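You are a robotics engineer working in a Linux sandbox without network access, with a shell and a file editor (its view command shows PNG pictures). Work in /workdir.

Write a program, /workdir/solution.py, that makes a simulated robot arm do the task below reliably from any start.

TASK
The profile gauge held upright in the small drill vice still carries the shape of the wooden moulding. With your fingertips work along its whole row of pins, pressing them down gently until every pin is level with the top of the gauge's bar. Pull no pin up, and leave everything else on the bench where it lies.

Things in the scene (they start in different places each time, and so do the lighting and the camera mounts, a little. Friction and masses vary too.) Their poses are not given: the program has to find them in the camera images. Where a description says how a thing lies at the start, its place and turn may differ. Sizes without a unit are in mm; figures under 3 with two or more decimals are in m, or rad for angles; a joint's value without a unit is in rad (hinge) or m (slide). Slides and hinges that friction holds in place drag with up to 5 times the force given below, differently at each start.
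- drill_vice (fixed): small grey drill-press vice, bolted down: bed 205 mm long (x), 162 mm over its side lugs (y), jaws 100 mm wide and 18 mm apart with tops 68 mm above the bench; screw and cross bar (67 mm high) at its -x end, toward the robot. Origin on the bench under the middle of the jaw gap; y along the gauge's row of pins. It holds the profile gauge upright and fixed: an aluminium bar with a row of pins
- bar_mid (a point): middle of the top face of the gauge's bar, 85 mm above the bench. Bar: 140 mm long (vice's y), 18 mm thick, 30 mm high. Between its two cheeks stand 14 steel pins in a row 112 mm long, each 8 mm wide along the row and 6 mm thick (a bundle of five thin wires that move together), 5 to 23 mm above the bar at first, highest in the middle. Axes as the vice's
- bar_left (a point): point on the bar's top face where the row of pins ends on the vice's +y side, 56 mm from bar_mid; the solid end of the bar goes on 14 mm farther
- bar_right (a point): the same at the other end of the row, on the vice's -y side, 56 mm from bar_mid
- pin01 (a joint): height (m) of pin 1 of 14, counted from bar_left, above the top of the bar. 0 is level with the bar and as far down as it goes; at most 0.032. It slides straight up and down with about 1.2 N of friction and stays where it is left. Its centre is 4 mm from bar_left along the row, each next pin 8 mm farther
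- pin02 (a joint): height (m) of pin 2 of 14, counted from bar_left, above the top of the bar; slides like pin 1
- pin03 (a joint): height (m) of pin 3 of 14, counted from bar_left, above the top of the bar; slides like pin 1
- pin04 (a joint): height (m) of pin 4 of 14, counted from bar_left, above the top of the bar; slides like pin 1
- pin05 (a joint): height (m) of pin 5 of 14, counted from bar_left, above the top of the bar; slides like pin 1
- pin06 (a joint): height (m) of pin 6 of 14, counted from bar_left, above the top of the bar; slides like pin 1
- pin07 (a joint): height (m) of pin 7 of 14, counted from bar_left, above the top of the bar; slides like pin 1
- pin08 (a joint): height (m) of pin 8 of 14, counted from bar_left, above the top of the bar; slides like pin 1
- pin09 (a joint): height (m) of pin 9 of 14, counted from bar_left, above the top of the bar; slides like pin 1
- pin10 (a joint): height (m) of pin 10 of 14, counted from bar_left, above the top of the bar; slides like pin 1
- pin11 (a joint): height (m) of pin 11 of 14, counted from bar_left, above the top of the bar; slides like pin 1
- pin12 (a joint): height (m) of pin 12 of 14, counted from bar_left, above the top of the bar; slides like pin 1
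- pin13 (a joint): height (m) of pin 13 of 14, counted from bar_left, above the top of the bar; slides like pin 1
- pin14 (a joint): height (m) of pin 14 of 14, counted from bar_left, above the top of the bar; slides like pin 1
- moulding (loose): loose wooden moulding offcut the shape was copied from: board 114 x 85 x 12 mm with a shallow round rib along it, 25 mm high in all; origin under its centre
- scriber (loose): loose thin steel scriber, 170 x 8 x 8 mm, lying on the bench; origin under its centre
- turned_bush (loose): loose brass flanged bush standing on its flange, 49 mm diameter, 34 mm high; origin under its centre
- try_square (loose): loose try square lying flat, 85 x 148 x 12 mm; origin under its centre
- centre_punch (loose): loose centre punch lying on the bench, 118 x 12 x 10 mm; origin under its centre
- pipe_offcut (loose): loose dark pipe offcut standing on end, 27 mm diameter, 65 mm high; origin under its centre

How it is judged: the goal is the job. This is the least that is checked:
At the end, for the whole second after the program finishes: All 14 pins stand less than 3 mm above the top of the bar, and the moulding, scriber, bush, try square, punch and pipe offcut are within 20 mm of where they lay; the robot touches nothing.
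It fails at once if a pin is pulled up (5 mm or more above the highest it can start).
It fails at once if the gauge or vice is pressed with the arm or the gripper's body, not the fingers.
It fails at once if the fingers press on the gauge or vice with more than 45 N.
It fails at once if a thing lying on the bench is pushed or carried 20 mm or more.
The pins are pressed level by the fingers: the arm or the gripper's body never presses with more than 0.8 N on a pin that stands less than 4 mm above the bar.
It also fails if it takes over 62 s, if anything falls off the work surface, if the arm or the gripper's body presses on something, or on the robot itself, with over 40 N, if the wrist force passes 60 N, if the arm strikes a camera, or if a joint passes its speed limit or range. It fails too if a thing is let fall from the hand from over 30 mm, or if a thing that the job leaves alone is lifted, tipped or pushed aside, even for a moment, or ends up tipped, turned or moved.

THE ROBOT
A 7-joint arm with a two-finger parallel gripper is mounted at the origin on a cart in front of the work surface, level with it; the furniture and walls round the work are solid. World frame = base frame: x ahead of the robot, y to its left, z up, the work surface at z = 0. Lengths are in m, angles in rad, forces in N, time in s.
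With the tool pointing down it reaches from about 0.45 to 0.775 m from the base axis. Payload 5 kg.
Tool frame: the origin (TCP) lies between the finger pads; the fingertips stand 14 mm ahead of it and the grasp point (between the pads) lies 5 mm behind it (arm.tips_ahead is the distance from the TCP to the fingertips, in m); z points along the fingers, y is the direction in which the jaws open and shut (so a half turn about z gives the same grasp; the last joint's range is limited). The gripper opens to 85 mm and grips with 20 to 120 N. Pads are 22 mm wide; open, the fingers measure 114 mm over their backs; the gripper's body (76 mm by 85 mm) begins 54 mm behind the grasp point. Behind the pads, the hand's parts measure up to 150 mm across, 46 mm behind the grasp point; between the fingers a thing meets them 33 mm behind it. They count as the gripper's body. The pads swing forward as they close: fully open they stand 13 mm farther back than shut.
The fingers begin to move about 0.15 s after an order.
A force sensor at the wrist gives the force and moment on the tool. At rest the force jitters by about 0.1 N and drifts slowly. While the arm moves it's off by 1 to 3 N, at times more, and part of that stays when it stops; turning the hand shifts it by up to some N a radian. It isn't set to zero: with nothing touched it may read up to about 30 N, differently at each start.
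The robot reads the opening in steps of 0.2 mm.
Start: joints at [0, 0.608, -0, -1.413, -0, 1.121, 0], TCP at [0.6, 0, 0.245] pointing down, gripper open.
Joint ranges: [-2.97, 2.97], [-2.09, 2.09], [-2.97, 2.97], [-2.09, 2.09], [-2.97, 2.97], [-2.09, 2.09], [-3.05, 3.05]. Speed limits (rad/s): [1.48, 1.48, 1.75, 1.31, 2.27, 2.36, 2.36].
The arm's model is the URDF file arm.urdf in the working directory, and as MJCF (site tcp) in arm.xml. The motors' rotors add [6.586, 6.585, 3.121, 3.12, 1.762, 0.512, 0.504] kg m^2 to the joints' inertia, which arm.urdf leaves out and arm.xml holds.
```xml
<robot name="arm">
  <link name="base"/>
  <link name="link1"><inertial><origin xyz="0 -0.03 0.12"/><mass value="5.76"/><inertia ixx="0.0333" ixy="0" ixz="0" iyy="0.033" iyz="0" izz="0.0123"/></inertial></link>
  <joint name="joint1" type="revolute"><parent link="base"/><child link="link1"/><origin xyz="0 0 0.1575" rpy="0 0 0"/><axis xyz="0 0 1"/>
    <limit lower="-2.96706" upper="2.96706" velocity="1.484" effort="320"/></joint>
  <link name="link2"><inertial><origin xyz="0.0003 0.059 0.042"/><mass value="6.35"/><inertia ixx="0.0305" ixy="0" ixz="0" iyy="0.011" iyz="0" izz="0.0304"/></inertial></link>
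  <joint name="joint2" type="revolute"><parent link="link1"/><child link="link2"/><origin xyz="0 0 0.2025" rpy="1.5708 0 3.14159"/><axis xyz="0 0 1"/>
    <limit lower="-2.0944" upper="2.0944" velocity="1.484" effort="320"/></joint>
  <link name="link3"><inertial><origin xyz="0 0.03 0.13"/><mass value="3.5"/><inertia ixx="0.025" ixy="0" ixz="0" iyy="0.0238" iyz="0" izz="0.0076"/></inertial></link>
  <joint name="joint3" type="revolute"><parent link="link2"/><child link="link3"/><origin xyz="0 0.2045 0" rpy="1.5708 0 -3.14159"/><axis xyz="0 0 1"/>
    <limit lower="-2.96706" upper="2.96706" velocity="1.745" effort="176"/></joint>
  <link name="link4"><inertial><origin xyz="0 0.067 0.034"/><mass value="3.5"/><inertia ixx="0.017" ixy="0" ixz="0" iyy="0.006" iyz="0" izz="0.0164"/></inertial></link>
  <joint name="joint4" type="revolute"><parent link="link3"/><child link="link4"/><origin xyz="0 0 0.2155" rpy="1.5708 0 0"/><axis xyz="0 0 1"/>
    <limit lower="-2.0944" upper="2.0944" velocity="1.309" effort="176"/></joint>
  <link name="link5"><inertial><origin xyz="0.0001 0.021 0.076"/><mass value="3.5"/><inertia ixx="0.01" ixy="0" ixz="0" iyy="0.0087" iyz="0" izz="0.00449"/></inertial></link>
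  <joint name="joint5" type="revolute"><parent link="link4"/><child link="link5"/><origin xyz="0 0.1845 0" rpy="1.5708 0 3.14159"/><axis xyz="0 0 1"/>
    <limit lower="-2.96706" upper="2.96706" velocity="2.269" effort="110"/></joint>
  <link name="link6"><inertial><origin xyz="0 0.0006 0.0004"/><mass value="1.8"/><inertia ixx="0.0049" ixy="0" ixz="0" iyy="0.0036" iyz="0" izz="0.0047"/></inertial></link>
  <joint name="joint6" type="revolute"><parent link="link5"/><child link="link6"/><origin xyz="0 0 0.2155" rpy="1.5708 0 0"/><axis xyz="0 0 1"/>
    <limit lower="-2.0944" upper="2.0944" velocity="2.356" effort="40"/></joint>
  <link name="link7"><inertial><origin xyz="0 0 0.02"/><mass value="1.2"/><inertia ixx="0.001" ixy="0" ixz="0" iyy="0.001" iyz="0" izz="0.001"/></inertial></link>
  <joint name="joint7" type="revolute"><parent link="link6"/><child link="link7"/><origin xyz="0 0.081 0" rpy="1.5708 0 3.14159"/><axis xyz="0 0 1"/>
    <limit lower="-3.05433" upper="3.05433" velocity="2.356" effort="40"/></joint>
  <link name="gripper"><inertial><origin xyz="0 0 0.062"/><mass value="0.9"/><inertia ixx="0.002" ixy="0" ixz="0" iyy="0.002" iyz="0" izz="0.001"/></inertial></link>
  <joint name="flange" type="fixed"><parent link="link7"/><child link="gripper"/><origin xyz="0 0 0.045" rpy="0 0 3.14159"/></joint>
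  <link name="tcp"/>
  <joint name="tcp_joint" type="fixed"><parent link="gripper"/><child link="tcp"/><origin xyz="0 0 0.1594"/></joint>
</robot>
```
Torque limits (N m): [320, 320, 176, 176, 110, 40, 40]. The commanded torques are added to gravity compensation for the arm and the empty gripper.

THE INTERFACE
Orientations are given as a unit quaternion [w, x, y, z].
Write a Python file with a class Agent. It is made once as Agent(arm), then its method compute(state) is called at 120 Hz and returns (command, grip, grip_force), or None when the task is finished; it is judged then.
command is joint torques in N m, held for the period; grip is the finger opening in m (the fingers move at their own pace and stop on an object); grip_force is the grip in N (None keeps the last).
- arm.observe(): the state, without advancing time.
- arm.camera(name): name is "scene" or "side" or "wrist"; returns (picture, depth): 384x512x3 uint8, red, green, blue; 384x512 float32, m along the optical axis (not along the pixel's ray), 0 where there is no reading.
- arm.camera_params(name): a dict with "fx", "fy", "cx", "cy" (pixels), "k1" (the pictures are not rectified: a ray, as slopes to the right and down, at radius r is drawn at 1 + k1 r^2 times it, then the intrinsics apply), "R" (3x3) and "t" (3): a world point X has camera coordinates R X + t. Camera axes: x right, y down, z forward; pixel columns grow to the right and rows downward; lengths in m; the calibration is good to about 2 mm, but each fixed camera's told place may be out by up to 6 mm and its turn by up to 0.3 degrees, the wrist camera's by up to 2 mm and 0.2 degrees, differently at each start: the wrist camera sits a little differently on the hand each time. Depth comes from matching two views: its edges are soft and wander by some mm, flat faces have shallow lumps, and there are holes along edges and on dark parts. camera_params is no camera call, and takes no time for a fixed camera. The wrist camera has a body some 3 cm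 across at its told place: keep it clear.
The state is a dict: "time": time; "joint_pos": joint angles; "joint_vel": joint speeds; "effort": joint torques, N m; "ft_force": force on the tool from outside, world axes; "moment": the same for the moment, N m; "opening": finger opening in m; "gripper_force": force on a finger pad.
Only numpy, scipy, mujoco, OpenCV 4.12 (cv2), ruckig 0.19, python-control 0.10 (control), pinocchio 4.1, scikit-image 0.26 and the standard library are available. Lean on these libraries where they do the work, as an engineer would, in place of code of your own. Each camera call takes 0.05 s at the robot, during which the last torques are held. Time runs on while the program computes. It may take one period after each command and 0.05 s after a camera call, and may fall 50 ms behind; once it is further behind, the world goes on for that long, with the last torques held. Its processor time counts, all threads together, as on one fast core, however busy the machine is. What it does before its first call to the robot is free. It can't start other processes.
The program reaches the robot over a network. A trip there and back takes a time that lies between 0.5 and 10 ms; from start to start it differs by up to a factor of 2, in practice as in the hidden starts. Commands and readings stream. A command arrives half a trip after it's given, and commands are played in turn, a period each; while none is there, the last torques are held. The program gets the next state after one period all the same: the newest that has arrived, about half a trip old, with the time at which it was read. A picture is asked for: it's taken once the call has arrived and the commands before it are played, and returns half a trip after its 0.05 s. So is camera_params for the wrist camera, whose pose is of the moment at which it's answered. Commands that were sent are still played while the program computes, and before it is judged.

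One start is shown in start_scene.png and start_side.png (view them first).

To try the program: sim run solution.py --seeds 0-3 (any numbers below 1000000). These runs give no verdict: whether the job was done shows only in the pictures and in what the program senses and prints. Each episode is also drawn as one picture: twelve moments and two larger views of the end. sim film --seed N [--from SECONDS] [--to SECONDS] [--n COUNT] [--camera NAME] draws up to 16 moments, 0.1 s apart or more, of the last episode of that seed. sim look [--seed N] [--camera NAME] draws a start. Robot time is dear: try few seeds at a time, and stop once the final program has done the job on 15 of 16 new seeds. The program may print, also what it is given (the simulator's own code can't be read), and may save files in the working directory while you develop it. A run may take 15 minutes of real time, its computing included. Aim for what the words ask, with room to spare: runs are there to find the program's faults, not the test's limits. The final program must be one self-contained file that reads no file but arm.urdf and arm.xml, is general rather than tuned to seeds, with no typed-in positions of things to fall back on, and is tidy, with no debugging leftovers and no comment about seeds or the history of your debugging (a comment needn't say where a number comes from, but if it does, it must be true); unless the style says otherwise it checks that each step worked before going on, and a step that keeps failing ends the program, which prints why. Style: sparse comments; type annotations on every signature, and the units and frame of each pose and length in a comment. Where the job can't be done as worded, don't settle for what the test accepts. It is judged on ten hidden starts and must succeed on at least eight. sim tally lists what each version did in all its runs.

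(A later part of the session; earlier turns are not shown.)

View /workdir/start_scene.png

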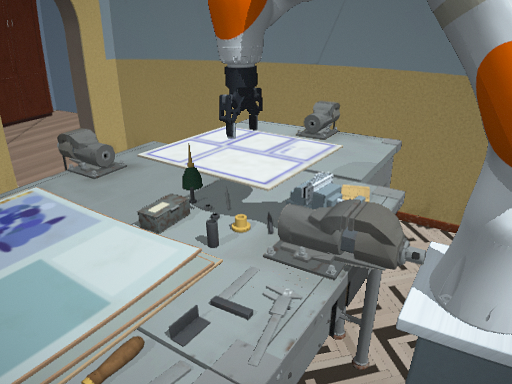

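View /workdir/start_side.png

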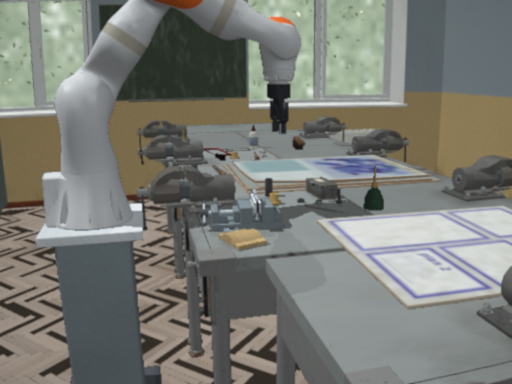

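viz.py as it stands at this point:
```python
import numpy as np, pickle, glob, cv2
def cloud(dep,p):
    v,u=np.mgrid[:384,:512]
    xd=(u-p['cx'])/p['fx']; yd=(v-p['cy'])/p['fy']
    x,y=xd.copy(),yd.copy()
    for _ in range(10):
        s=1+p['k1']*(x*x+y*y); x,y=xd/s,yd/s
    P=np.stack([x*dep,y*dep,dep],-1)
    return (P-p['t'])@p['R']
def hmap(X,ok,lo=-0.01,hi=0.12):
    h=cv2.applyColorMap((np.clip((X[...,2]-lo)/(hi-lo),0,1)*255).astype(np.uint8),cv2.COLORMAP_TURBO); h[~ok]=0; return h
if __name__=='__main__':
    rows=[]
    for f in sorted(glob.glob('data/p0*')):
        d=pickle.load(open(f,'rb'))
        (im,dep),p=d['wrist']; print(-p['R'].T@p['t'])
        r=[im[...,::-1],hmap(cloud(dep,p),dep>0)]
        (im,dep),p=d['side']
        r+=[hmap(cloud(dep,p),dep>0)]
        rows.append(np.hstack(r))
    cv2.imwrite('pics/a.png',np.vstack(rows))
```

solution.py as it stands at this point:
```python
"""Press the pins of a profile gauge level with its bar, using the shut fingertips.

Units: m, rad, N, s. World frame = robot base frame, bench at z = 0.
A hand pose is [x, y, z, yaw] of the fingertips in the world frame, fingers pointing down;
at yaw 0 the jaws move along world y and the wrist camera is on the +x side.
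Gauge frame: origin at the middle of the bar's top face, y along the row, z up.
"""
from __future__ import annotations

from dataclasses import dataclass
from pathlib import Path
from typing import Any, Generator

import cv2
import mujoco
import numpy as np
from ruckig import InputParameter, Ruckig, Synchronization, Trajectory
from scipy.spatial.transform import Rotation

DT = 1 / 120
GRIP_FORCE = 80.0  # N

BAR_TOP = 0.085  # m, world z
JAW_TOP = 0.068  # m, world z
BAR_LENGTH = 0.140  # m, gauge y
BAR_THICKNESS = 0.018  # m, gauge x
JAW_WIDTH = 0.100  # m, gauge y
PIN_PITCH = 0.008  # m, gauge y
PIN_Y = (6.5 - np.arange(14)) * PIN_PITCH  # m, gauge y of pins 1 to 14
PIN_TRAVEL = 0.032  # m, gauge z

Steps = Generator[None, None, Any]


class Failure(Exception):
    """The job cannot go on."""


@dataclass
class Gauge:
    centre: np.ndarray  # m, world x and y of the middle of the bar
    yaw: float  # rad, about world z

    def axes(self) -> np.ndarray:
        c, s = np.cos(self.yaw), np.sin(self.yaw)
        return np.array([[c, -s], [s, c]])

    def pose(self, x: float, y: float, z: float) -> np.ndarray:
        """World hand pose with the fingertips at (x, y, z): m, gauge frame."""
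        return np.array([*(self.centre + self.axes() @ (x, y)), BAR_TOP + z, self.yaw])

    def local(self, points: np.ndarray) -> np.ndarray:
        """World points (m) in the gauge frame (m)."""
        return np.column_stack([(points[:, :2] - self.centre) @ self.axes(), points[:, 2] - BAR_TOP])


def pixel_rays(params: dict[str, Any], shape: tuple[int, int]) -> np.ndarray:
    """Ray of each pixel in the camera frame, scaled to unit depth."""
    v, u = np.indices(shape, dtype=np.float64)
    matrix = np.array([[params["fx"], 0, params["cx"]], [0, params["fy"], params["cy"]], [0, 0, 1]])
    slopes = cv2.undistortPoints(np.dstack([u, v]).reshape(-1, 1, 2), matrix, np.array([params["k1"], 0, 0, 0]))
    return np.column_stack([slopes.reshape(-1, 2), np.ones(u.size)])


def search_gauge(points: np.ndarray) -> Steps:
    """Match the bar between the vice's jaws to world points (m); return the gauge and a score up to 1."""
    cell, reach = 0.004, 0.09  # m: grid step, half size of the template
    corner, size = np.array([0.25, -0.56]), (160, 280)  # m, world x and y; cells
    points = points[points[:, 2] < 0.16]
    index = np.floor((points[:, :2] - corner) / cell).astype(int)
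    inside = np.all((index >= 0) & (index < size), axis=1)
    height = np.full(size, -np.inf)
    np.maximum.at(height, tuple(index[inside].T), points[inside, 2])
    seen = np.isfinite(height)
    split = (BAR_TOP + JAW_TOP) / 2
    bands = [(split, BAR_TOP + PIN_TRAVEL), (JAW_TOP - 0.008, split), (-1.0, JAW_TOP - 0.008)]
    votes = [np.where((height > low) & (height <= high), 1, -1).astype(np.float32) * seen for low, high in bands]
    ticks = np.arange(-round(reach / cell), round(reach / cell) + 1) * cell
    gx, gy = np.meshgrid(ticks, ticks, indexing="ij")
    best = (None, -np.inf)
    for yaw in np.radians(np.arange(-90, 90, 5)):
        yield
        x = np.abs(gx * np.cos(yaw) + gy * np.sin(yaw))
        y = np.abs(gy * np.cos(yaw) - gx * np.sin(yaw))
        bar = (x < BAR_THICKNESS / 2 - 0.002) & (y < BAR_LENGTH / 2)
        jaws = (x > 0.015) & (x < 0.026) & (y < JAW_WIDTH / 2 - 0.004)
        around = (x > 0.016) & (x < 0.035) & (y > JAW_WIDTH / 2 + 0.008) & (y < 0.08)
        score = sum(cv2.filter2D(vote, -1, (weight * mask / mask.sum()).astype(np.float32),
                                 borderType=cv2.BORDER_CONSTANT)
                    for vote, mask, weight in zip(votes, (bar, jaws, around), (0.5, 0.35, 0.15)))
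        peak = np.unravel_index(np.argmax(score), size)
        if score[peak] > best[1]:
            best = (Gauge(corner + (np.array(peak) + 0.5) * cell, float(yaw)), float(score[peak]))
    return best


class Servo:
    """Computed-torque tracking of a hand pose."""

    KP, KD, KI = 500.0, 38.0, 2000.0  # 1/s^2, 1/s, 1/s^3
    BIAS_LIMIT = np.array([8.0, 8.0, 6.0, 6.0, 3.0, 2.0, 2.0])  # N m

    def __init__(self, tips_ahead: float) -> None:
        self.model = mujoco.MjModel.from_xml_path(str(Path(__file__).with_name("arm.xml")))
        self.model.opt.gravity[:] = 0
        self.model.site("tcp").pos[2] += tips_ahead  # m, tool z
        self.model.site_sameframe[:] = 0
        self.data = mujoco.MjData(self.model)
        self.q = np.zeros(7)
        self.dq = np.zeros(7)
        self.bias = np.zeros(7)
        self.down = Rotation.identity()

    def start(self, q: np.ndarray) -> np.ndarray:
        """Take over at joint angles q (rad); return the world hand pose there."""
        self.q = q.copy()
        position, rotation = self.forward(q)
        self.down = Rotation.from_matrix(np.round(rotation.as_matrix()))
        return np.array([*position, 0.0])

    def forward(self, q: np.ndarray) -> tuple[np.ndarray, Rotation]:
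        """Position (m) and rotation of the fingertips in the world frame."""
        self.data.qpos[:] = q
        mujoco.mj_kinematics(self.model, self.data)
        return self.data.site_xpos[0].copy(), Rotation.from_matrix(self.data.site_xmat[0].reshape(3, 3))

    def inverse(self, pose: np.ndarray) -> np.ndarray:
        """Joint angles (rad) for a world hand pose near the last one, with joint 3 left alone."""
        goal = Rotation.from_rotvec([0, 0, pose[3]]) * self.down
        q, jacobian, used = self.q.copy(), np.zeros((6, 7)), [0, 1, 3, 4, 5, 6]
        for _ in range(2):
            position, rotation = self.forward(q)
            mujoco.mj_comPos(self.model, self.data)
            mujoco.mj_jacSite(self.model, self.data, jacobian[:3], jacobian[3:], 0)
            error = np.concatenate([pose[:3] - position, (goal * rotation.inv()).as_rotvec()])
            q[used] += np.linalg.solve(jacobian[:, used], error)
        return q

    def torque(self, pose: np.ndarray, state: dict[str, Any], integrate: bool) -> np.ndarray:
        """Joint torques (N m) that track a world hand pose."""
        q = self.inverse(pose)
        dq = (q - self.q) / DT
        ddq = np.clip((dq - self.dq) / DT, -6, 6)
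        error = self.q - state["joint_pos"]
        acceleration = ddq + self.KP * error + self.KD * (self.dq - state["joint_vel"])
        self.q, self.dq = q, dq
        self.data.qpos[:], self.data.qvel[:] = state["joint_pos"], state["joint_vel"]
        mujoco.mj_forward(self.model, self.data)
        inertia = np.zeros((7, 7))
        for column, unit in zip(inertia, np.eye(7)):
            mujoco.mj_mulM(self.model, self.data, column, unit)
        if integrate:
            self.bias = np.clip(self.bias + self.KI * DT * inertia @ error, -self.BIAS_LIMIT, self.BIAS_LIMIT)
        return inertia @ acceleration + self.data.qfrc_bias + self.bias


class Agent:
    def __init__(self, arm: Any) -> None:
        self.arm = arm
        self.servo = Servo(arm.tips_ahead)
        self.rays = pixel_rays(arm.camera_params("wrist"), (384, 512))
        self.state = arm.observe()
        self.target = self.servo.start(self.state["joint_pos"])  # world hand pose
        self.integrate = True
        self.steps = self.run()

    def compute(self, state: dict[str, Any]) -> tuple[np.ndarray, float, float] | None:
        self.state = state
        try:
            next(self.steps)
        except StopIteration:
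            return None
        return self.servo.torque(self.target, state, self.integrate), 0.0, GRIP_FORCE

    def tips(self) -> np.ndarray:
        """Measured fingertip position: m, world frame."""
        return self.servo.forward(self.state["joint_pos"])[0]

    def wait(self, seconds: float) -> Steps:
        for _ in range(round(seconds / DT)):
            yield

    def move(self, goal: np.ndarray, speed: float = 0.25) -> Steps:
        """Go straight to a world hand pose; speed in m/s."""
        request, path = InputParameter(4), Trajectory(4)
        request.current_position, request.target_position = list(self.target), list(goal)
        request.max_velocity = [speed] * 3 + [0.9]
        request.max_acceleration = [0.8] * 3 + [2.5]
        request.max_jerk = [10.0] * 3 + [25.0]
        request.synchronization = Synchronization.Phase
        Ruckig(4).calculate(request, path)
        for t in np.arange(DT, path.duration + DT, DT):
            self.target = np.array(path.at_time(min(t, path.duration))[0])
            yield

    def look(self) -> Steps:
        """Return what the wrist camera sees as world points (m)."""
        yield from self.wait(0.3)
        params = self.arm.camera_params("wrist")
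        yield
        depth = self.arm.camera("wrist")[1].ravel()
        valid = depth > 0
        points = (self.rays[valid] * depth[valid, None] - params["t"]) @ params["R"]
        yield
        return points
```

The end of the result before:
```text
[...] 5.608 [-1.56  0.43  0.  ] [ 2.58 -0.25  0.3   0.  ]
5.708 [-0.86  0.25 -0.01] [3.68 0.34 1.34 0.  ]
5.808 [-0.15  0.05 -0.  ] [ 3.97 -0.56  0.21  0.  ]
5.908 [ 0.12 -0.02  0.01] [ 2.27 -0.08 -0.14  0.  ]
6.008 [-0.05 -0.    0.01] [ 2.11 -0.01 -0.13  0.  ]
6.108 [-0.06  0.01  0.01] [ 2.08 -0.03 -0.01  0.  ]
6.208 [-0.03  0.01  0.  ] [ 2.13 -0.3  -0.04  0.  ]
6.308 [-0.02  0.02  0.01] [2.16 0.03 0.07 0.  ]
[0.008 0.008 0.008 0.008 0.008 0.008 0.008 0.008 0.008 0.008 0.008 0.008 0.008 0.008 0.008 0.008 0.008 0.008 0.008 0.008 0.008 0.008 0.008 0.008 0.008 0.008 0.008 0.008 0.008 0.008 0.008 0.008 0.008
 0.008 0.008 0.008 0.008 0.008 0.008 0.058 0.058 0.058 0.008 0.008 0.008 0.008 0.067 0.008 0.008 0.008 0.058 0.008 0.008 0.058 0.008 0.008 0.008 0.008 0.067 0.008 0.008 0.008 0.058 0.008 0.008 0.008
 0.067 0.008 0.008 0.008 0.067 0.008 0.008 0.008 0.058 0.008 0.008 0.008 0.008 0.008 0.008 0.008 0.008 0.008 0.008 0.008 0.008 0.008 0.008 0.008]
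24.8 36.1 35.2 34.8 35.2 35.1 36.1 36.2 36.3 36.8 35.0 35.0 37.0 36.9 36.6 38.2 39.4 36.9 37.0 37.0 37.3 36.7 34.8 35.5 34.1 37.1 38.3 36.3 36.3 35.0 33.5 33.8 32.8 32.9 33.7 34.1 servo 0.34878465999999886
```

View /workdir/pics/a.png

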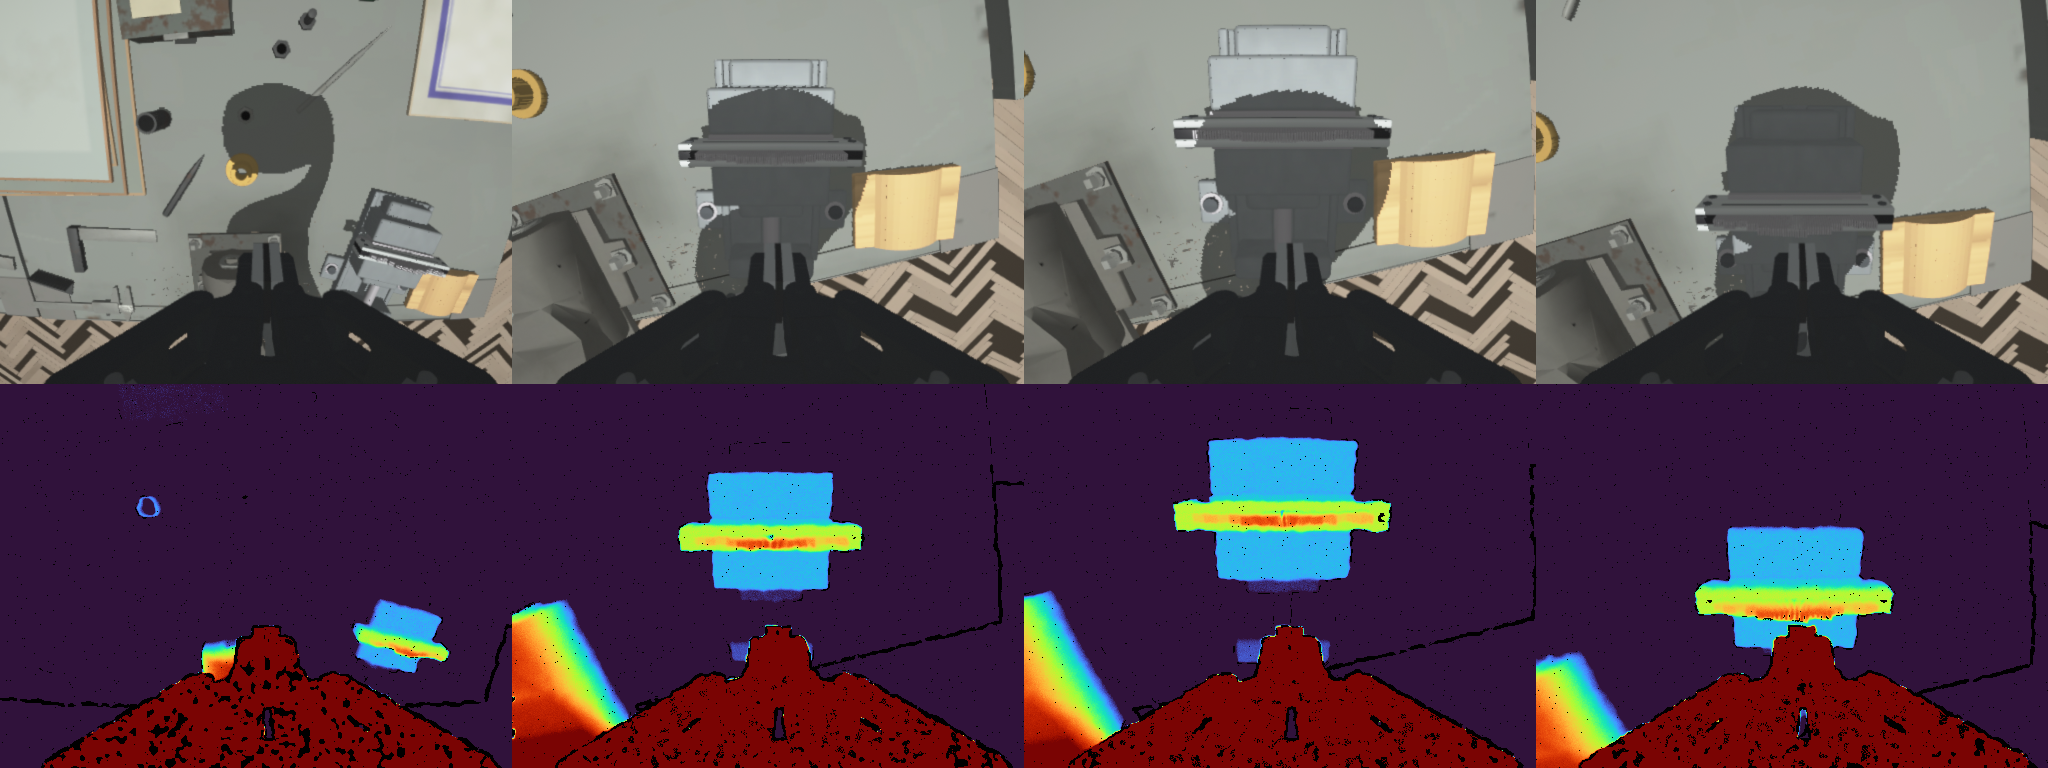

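```bash
cd /workdir; cat > v2.py <<'E'
from viz import *
import solution as S
np.set_printoptions(precision=1,suppress=True,linewidth=200)
d=pickle.load(open(sorted(glob.glob('data/p1*'))[-1],'rb'))
def plot(a,b,ra,rb,sc=5):
    im=np.full((int((rb[1]-rb[0])*sc),int((ra[1]-ra[0])*sc),3),255,np.uint8)
    for k in range(-200,200,10):
        cv2.line(im,(int((k-ra[0])*sc),0),(int((k-ra[0])*sc),9999),(220,220,220) if k else (0,0,255))
        cv2.line(im,(0,int((rb[1]-k)*sc)),(9999,int((rb[1]-k)*sc)),(220,220,220) if k else (0,0,255))
    u=((a-ra[0])*sc).astype(int); v=((rb[1]-b)*sc).astype(int); ok=(u>=0)&(v>=0)&(u<im.shape[1])&(v<im.shape[0]); im[v[ok],u[ok]]=0
    return im
if __name__=='__main__':
  out=[]
  (im,dep),p,t=d['im'][2]; P=cloud(dep,p)[dep>0]
  L=S.Gauge(t[:2],t[3]).local(P)*1000; L[:,2]-=(t[2]-.085)*1000; L=L[L[:,2]>-8]
  out.append(np.hstack([plot(L[:,1],L[:,2],(-80,80),(-10,70)),plot(L[:,0],L[:,2],(-40,40),(-10,70))]))
  g=S.Gauge(*d['g'])
  for k in (1,2,3):
    (im,dep),p,t=d['im'][k]; P=cloud(dep,p)[dep>0]; L=g.local(P)*1000; L=L[(abs(L[:,0])<40)&(abs(L[:,1])<80)&(L[:,2]<35)]
    M=L[L[:,2]>-8]
    out.append(np.hstack([plot(L[:,1],L[:,2],(-80,80),(-25,30)),plot(L[:,0],L[:,2],(-40,40),(-25,30))]))
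    out.append(np.hstack([plot(M[:,1],M[:,0],(-80,80),(-15,15)),plot(L[:0,0],L[:0,2],(-40,40),(-15,15))]))
  cv2.imwrite('pics/a.png',np.vstack(out))
E
python v2.py
```

View /workdir/pics/a.png

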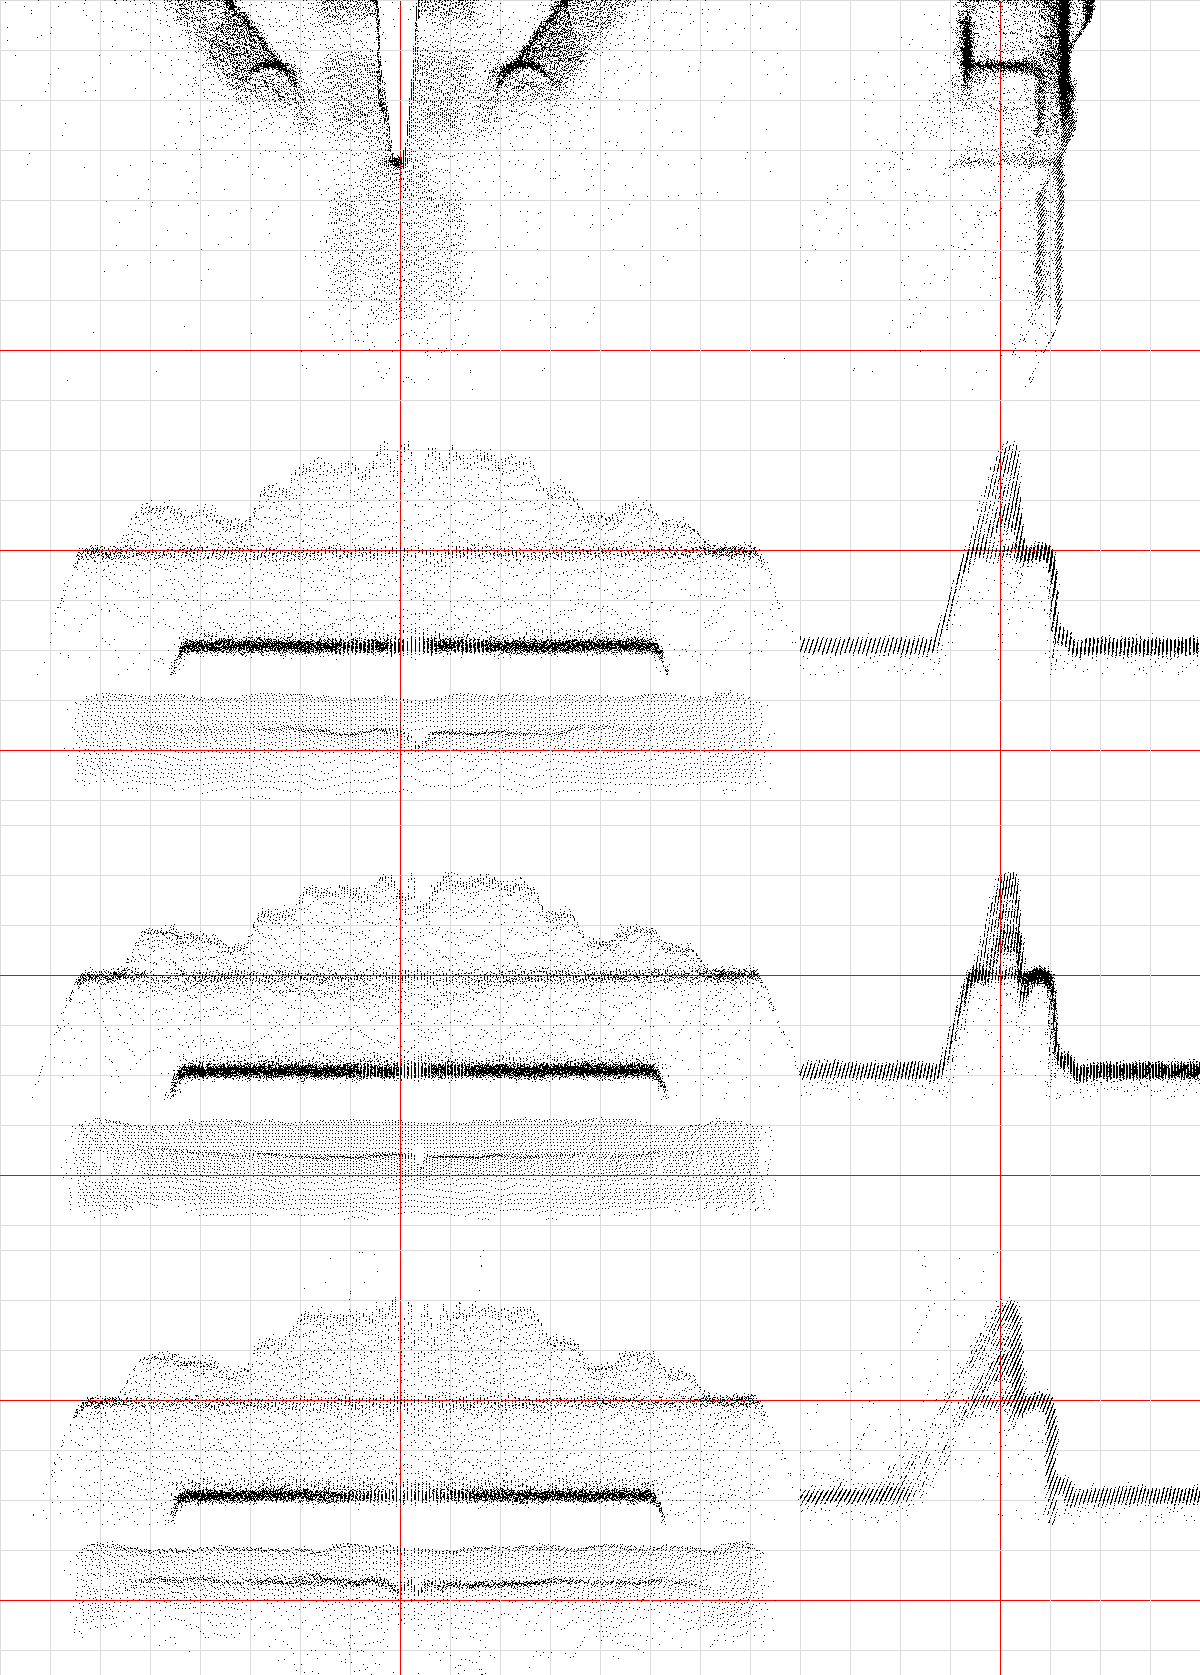

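```bash
cd /workdir; cat > edit.py <<'E'
s=open('solution.py').read()
a=s.index('def search_gauge'); b=s.index('class Servo')
s=s[:a]+'''def between_jaws(gauge: Gauge, points: np.ndarray) -> bool:
    """Whether world points (m) show a vice jaw on each side of the bar."""
    x, y, z = gauge.local(points).T
    for side in (-1, 1):
        heights = z[(side * x > 0.016) & (side * x < 0.030) & (np.abs(y) < 0.4 * JAW_WIDTH)]
        if len(heights) < 20 or abs(np.median(heights) + BAR_TOP - JAW_TOP) > 0.007:
            return False
    return True


def find_gauge(points: np.ndarray) -> Gauge | None:
    """Find a ridge of the bar's size and height between two jaws in world points (m)."""
    cell = 0.002  # m
    points = points[(points[:, 2] > JAW_TOP - 0.03) & (points[:, 2] < BAR_TOP + PIN_TRAVEL)]
    ridge = points[points[:, 2] > BAR_TOP - 0.006, :2]
    ridge = ridge[np.linalg.norm(ridge, axis=1) < REACH[1] + BAR_LENGTH]
    if not len(ridge):
        return None
    index = tuple(((ridge - ridge.min(axis=0)) / cell).astype(int).T + 4)
    mask = np.zeros(np.max(index, axis=1) + 5, np.uint8)
    mask[index] = 1
    mask = cv2.morphologyEx(mask, cv2.MORPH_CLOSE, np.ones((3, 3), np.uint8))
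    mask = cv2.morphologyEx(mask, cv2.MORPH_OPEN, np.ones((3, 3), np.uint8))
    _, labels, stats, _ = cv2.connectedComponentsWithStats(mask)
    fill = stats[:, cv2.CC_STAT_AREA] * cell**2 / (BAR_LENGTH * BAR_THICKNESS)
    for label in 1 + np.flatnonzero((fill[1:] > 0.5) & (fill[1:] < 2.0)):
        along = cv2.fitLine(np.argwhere(labels == label).astype(np.float32), cv2.DIST_L2, 0, 0.01, 0.01)[:2, 0]
        gauge = Gauge(np.zeros(2), float((np.arctan2(along[1], along[0]) % np.pi) - np.pi / 2))
        low, high = np.percentile(ridge[labels[index] == label] @ gauge.axes(), [1, 99], axis=0)
        gauge.centre = gauge.axes() @ (low + high) / 2
        thickness, length = high - low
        if abs(length - BAR_LENGTH) < 0.014 and thickness < 1.6 * BAR_THICKNESS and between_jaws(gauge, points):
            return gauge
    return None


def pin_heights(gauge: Gauge, points: np.ndarray) -> np.ndarray:
    """Height (m) of each pin above the bar, from world points (m); NaN where it is not seen."""
    local = gauge.local(points[np.abs(points[:, 2] - BAR_TOP - PIN_TRAVEL / 2) < PIN_TRAVEL / 2 + 0.006])
    x, y, z = local[np.abs(local[:, 0]) < BAR_THICKNESS / 2].T
    cheeks = z[(np.abs(x) > 0.005) & (np.abs(y) < BAR_LENGTH / 2)]
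    heights = np.full(len(PIN_Y), np.nan)
    for pin, pin_y in enumerate(PIN_Y):
        top = z[(np.abs(x) < 0.003) & (np.abs(y - pin_y) < 0.003)]
        if len(top) >= 10 and len(cheeks):
            heights[pin] = np.percentile(top, 75) - np.median(cheeks)
    return heights


'''+s[b:]
s=s.replace('''GRIP_FORCE = 80.0  # N
''','''GRIP_FORCE = 80.0  # N
PAD_WIDTH = 0.022  # m, tool x
REACH = (0.43, 0.775)  # m from the base axis, fingers down
''')
s=s.replace('''Steps = ''','''# Fingertip offsets from the start pose at which to look for the gauge: m, world frame.
SURVEY = [(0.0, 0.0, 0.07), (-0.06, -0.16, 0.07), (-0.06, 0.16, 0.07), (0.10, 0.0, 0.07)]
VIEW = (-0.045, 0.0, 0.06)  # m, gauge frame: fingertips for a close look
HOVER = 0.030  # m, gauge z: fingertips clear of the tallest pin
CREEP = 0.004  # m, gauge z: below this the press slows down
SEATED = 0.0015  # m, gauge z: within this of the bar, a rise in force is the bar
LEVEL = 0.0015  # m, gauge z: a pin seen below this is done
PRESS_SPEED, CREEP_SPEED = 0.025, 0.006  # m/s
SEAT_FORCE = 4.0  # N on top of the pins' drag
FORCE_LIMIT = 30.0  # N
PASSES = 3
LAST_PRESS = 52.0  # s

Steps = ''',1)
s=s.replace('''state: dict[str, Any], integrate: bool)''','state: dict[str, Any])')
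s=s.replace('''        if integrate:
            self.bias =''','''        self.bias =''')
a=s.index('class Agent')
s=s[:a]+'''class Agent:
    def __init__(self, arm: Any) -> None:
        cv2.setNumThreads(1)
        self.arm = arm
        self.servo = Servo(arm.tips_ahead)
        self.rays = pixel_rays(arm.camera_params("wrist"), (384, 512))
        self.state = arm.observe()
        self.target = self.servo.start(self.state["joint_pos"])  # world hand pose
        self.coasting = False
        self.steps = self.run()

    def compute(self, state: dict[str, Any]) -> tuple[np.ndarray, float, float] | None:
        self.state = state
        try:
            next(self.steps)
        except StopIteration:
            return None
        torque = self.servo.bias if self.coasting else self.servo.torque(self.target, state)
        return torque.copy(), 0.0, GRIP_FORCE

    def run(self) -> Steps:
        try:
            yield from self.level_pins()
            print("Done: all pins are level with the bar.")
        except Failure as failure:
            print(f"Stopped: {failure}")
        self.target[2] = max(self.target[2], self.tips()[2])
        yield from self.move(np.array([*self.target[:2], max(self.target[2], BAR_TOP + VIEW[2]), self.target[3]]))
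        yield from self.wait(0.3)

    def level_pins(self) -> Steps:
        gauge = yield from self.survey()
        if self.state["opening"] > 0.002:
            raise Failure("the fingers did not shut")
        gauge, heights = yield from self.inspect(gauge)
        standing = np.ones(len(PIN_Y), bool)
        for _ in range(PASSES):
            yield from self.press_row(gauge, standing)
            gauge, heights = yield from self.inspect(gauge)
            standing = ~(heights < LEVEL)
            if not standing.any():
                return
        raise Failure(f"pins {np.flatnonzero(standing) + 1} are still not seen level after {PASSES} passes")

    def survey(self) -> Steps:
        """Look over the bench until the gauge is found; return it."""
        start = self.target.copy()
        for offset in SURVEY:
            yield from self.move(start + (*offset, 0.0))
            yield from self.wait(0.4)
            gauge = find_gauge((yield from self.look()))
            if gauge is not None:
                return gauge
        raise Failure("the gauge was not found on the bench")

    def inspect(self, gauge: Gauge) -> Steps:
        """Look at the gauge from close above; return it, located anew, and the pin heights (m, gauge z)."""
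        for rise in (0.0, 0.02, 0.04):  # m, world z
            view = gauge.pose(*VIEW) + (0.0, 0.0, rise, 0.0)
            view[:2] *= max(1.0, (REACH[0] + 0.02) / np.linalg.norm(view[:2]))
            yield from self.move(view)
            points = yield from self.look()
            seen = find_gauge(points)
            if seen is not None:
                return seen, pin_heights(seen, points)
        raise Failure("the gauge was not recognised from close above")

    def press_row(self, gauge: Gauge, standing: np.ndarray) -> Steps:
        """Press the standing pins two at a time, from left to right, with the pads' width along the row."""
        turn = np.array([0.0, 0.0, 0.0, -np.pi / 2])  # world hand pose offset
        yield from self.move(gauge.pose(0.0, 0.0, VIEW[2]) + turn)
        for pair in np.flatnonzero(standing.reshape(-1, 2).any(axis=1)):
            # The pads' leading edge goes over the middle of a pin, so that it does not rub the next one.
            edge = PIN_Y[2 * pair + 1]  # m, gauge y
            if edge == PIN_Y[-1]:
                edge -= PIN_PITCH / 2
            y = edge + PAD_WIDTH / 2  # m, gauge y
            hover = gauge.pose(0.0, y, HOVER) + turn
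            if not REACH[0] < np.linalg.norm(hover[:2]) < REACH[1]:
                raise Failure("the gauge is out of reach")
            if self.state["time"] > LAST_PRESS:
                raise Failure("time ran out")
            yield from self.move(hover)
            yield from self.press()
            # Back away from the standing pins before rising past them.
            yield from self.move(gauge.pose(0.0, y + 0.002, CREEP) + turn)
            yield from self.move(gauge.pose(0.0, y + 0.002, HOVER) + turn)
        yield from self.move(self.target + (0.0, 0.0, VIEW[2] - HOVER, 0.0))

    def press(self) -> Steps:
        """Lower the fingertips until they rest on the bar, then take the load off."""
        yield from self.wait(0.1)
        readings = []
        for _ in range(12):
            readings.append(self.state["ft_force"])
            yield
        zero, free_bias = np.mean(readings, axis=0), self.servo.bias.copy()
        force, drag, speed = np.zeros(3), 0.0, 0.0
        try:
            while True:
                force += 0.4 * (self.state["ft_force"] - zero - force)
                height = self.tips()[2] - BAR_TOP  # m, gauge z
                if np.linalg.norm(force) > FORCE_LIMIT:
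                    raise Failure(f"the fingers were blocked {1000 * height:.1f} mm above the bar")
                if height < -2 * SEATED:
                    raise Failure("the fingers did not meet the bar")
                if height > SEATED:
                    drag = max(force[2], 0.0)
                elif force[2] > drag + SEAT_FORCE:
                    return
                speed += np.clip((PRESS_SPEED if height > CREEP else CREEP_SPEED) - speed, -0.3 * DT, 0.3 * DT)
                self.target[2] -= speed * DT
                yield
        finally:
            self.servo.bias = free_bias

    def tips(self) -> np.ndarray:
        """Measured fingertip position: m, world frame."""
        return self.servo.forward(self.state["joint_pos"])[0]

'''+s[s.index('    def wait('):s.index('    def look(')]+'''    def look(self) -> Steps:
        """Return what the wrist camera sees as world points (m)."""
        yield from self.wait(0.4)
        # The last torque is held through the camera call, so it must not accelerate the arm.
        self.coasting = True
        yield
        params = self.arm.camera_params("wrist")
        depth = self.arm.camera("wrist")[1].ravel()
        self.coasting = False
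        return (self.rays * depth[:, None] - params["t"])[depth > 0] @ params["R"]
'''
s=s.replace("        self.target[2] = max(self.target[2], self.tips()[2])\n","")
open('solution.py','w').write(s)
E
python edit.py
cat > tail.py <<'E'

import pickle, time
Base=Agent
class Agent(Base):
    def __init__(self,arm):
        super().__init__(arm)
        self.D={'im':[],'log':[],'g':[]}; self.tag=time.time_ns()
        outer=self
        class W:
            def camera_params(s,n): s.p=arm.camera_params(n); return s.p
            def camera(s,n):
                r=arm.camera(n); outer.D['im'].append((r,s.p,outer.target.copy())); return r
        self.arm=W()
    def inspect(self,g0):
        g,h=yield from super().inspect(g0)
        self.D['g'].append((g.centre,g.yaw))
        print('t %.1f'%self.state['time'],'c',g.centre.round(4),'yaw %.1f'%np.degrees(g.yaw),'shift',((g.centre-g0.centre)*1000).round(1),'h',' '.join('%.1f'%v for v in h*1000))
        return g,h
    def press(self):
        n=len(self.D['log'])
        yield from super().press()
        L=np.array(self.D['log'][n:]); F=L[:,8:11]-L[12:24,8:11].mean(0)
        print('  stop %.2f mm Fz peak %.1f lat %.1f xyerr %.1f open %.1f'%((L[-1,7]-BAR_TOP)*1e3,F[:,2].max(),np.linalg.norm(F[:,:2],axis=1).max(),1e3*np.linalg.norm(L[24:,5:7]-L[24:,1:3],axis=1).max(),1e3*L[:,11].max()))
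    def compute(self,st):
        r=super().compute(st)
        self.D['log'].append(np.r_[st['time'],self.target,self.tips(),st['ft_force'],st['opening'],st['joint_pos']])
        if r is None: pickle.dump(self.D,open('/workdir/data/p2_%d.pkl'%self.tag,'wb'))
        return r
E
cat > v3.py <<'E'
from viz import *
import solution as S, time
cv2.setNumThreads(1)
d=pickle.load(open(sorted(glob.glob('data/p1*'))[-1],'rb'))
ims=[(a,b) for a,b,c in d['im']]+[pickle.load(open(f,'rb'))['wrist'] for f in sorted(glob.glob('data/p0*'))]
for (im,dep),p in ims:
    P=cloud(dep,p)[dep>0]; t=time.process_time(); g=S.find_gauge(P); print(g,time.process_time()-t)
    if g: print((S.pin_heights(g,P)*1000).round(1),time.process_time()-t)
E
python v3.py
```

```text
Gauge(centre=array([ 0.46299469, -0.20103238]), yaw=-0.2510265111923218) 0.014906692999999915
[ 5.7  9.1  7.6 10.3 17.  17.9 20.2 19.5 15.4 15.5 12.5  9.   7.8  8.7] 0.018787912999999712
Gauge(centre=array([ 0.46257293, -0.20258422]), yaw=-0.2585599422454834) 0.007010744000000013
[ 5.6  9.   7.1 11.8 17.7 18.7 19.  19.3 16.6 16.5 12.6  6.2  7.5  8.9] 0.012101648999999881
Gauge(centre=array([ 0.46262931, -0.20284153]), yaw=-0.2621191740036011) 0.008047708999999958
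[ 5.8  9.3  6.7 12.4 17.9 18.9 18.3 18.6 16.6 16.9 12.6  6.   8.   9. ] 0.012740136000000124
Gauge(centre=array([ 0.46090586, -0.20204469]), yaw=-0.26508474349975586) 0.005869763999999833
[ 5.6  9.3  6.9 12.  18.  17.8 16.5 16.9 17.1 17.  12.4  6.2  7.9  9. ] 0.010044900000000023
Gauge(centre=array([ 0.51623125, -0.19152717]), yaw=-0.26991331577301025) 0.006304463000000204
[ 5.   6.4  7.6 12.7 15.7 17.1 21.  21.7 19.3 17.1 13.1 10.1  6.7  7.9] 0.010632977999999849
Gauge(centre=array([ 0.53106656, -0.21330684]), yaw=-0.28946566581726074) 0.00441907699999966
[ 4.4  7.3  8.1 12.3 14.5 18.2 18.8 20.4 17.7 16.9 13.7 11.   8.9  8.6] 0.008101571999999724
Gauge(centre=array([ 0.53314471, -0.20293499]), yaw=-0.16324150562286377) 0.005704308999999963
[ 8.1  7.6  7.2 13.3 16.3 19.  20.3 19.2 17.7 16.9 13.6  8.1  7.1  8.1] 0.00968360300000004
None 0.0038187440000001516
```

```bash
cd /workdir; cat solution.py tail.py > dev.py; sim run dev.py --seeds 2
```

```text
seed 2: ran (30.72 s)
  peaks (forces smoothed over 0.04 s; joint_speed as a share of its limit): {'wrist_N': 12.46, 'joint_speed': 0.5}
  printed:
    t 3.1 c [ 0.5295 -0.2158] yaw -17.1 shift [-1.2 -1.8] h 6.9 7.4 9.0 13.6 15.3 18.8 17.3 19.6 17.0 15.0 12.0 9.0 8.5 8.9
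      stop 0.06 mm Fz peak 13.3 lat 1.7 xyerr 0.1 open 0.0
      stop 0.06 mm Fz peak 14.2 lat 2.0 xyerr 0.1 open 0.0
      stop 0.06 mm Fz peak 14.1 lat 2.1 xyerr 0.1 open 0.0
      stop 0.14 mm Fz peak 13.0 lat 1.6 xyerr 0.1 open 0.0
      stop 0.09 mm Fz peak 12.5 lat 2.3 xyerr 0.1 open 0.0
      stop 0.12 mm Fz peak 15.3 lat 2.3 xyerr 0.1 open 0.0
      stop 0.09 mm Fz peak 11.7 lat 1.8 xyerr 0.1 open 0.0
    t 29.1 c [ 0.5295 -0.2154] yaw -16.8 shift [-0.   0.4] h -0.0 0.2 0.3 0.2 -0.4 -0.2 -0.1 -0.8 -0.5 -0.1 -0.1 0.3 0.4 0.6
    Done: all pins are level with the bar.
seed 2 drawn, picture: /workdir/pics/film_7_2.png
1 run
```

View /workdir/pics/film_7_2.png

```bash
cd /workdir; cat > v4.py <<'E'
from viz import *
import sys
d=pickle.load(open(sorted(glob.glob('data/p2*'))[-1],'rb'))
L=np.array(d['log']); np.set_printoptions(precision=1,suppress=True,linewidth=200)
W=1500; im=np.full((700,W,3),255,np.uint8)
def pl(y,off,sc,c): cv2.polylines(im,[np.c_[L[:,0]/L[-1,0]*W,off-y*sc].astype(np.int32)],False,c)
for k in range(0,31,5): pl(np.full(len(L),k),250,6,(220,220,220)); pl(np.full(len(L),k-10),580,12,(220,220,220))
pl((L[:,7]-.085)*1e3,250,6,(0,0,0)); pl((L[:,3]-.085)*1e3,250,6,(0,0,255))
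F=L[:,8:11]-L[100:120,8:11].mean(0)
for i,c in enumerate([(0,0,255),(0,160,0),(255,0,0)]): pl(F[:,i],580,12,c)
a=np.hstack([cv2.resize(x[0][0][60:260,130:390,::-1],(750,577),interpolation=cv2.INTER_CUBIC) for x in (d['im'][1],d['im'][-1])])
cv2.imwrite('pics/a.png',np.vstack([im,a])); print(L[:,12:].min(0).round(2).tolist(),L[:,12:].max(0).round(2).tolist())
E
python v4.py
```

View /workdir/pics/a.png

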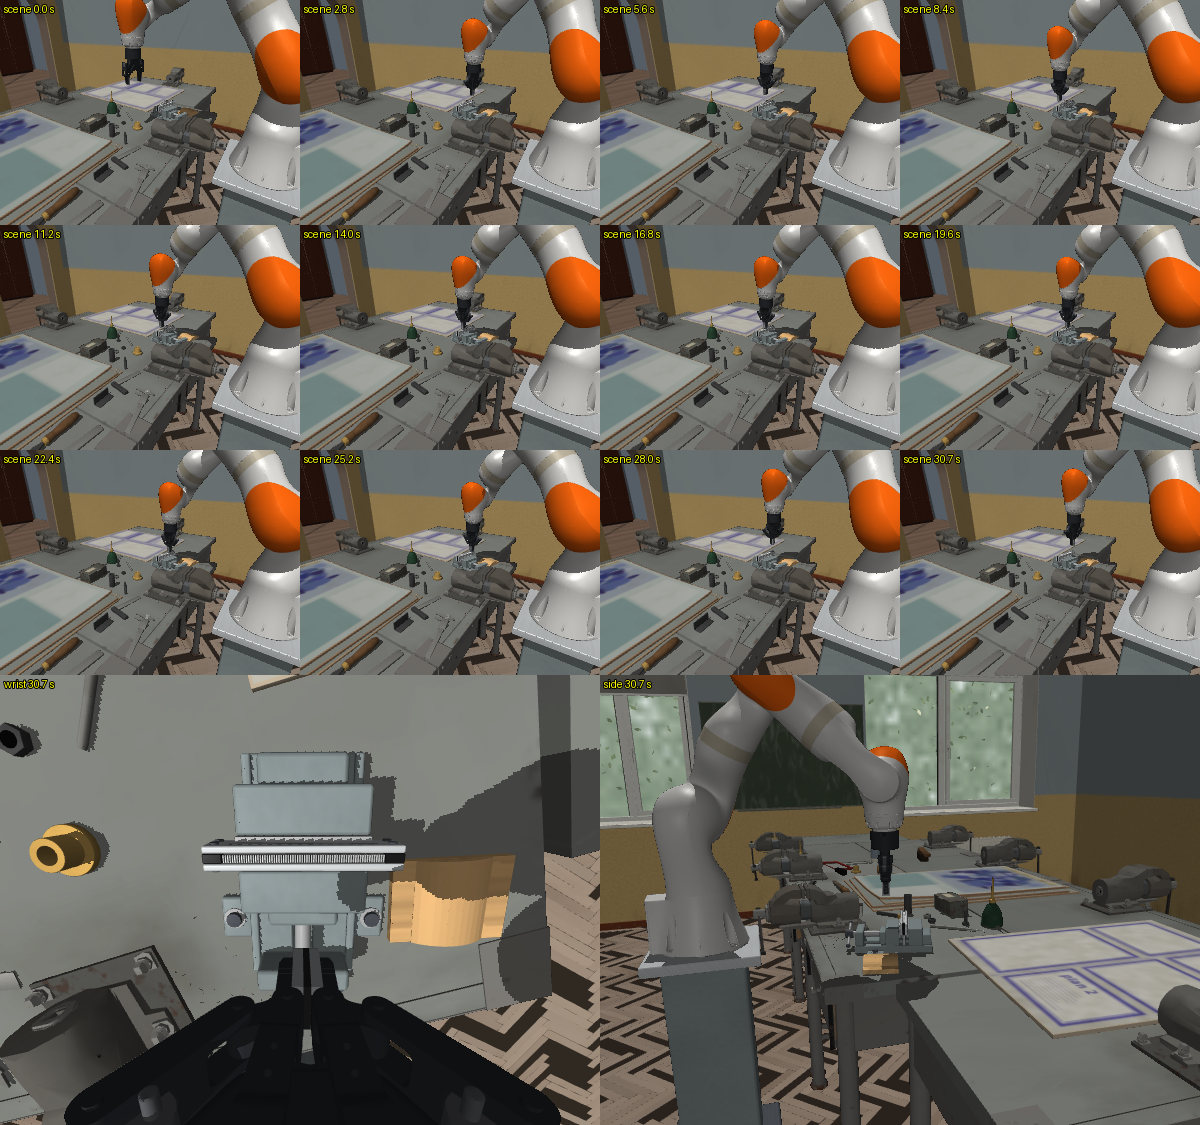

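```text
[-0.47, 0.52, -0.0, -1.72, -0.0, 0.79, -0.11] [0.0, 0.76, 0.0, -1.33, 0.0, 1.27, 1.58]
```

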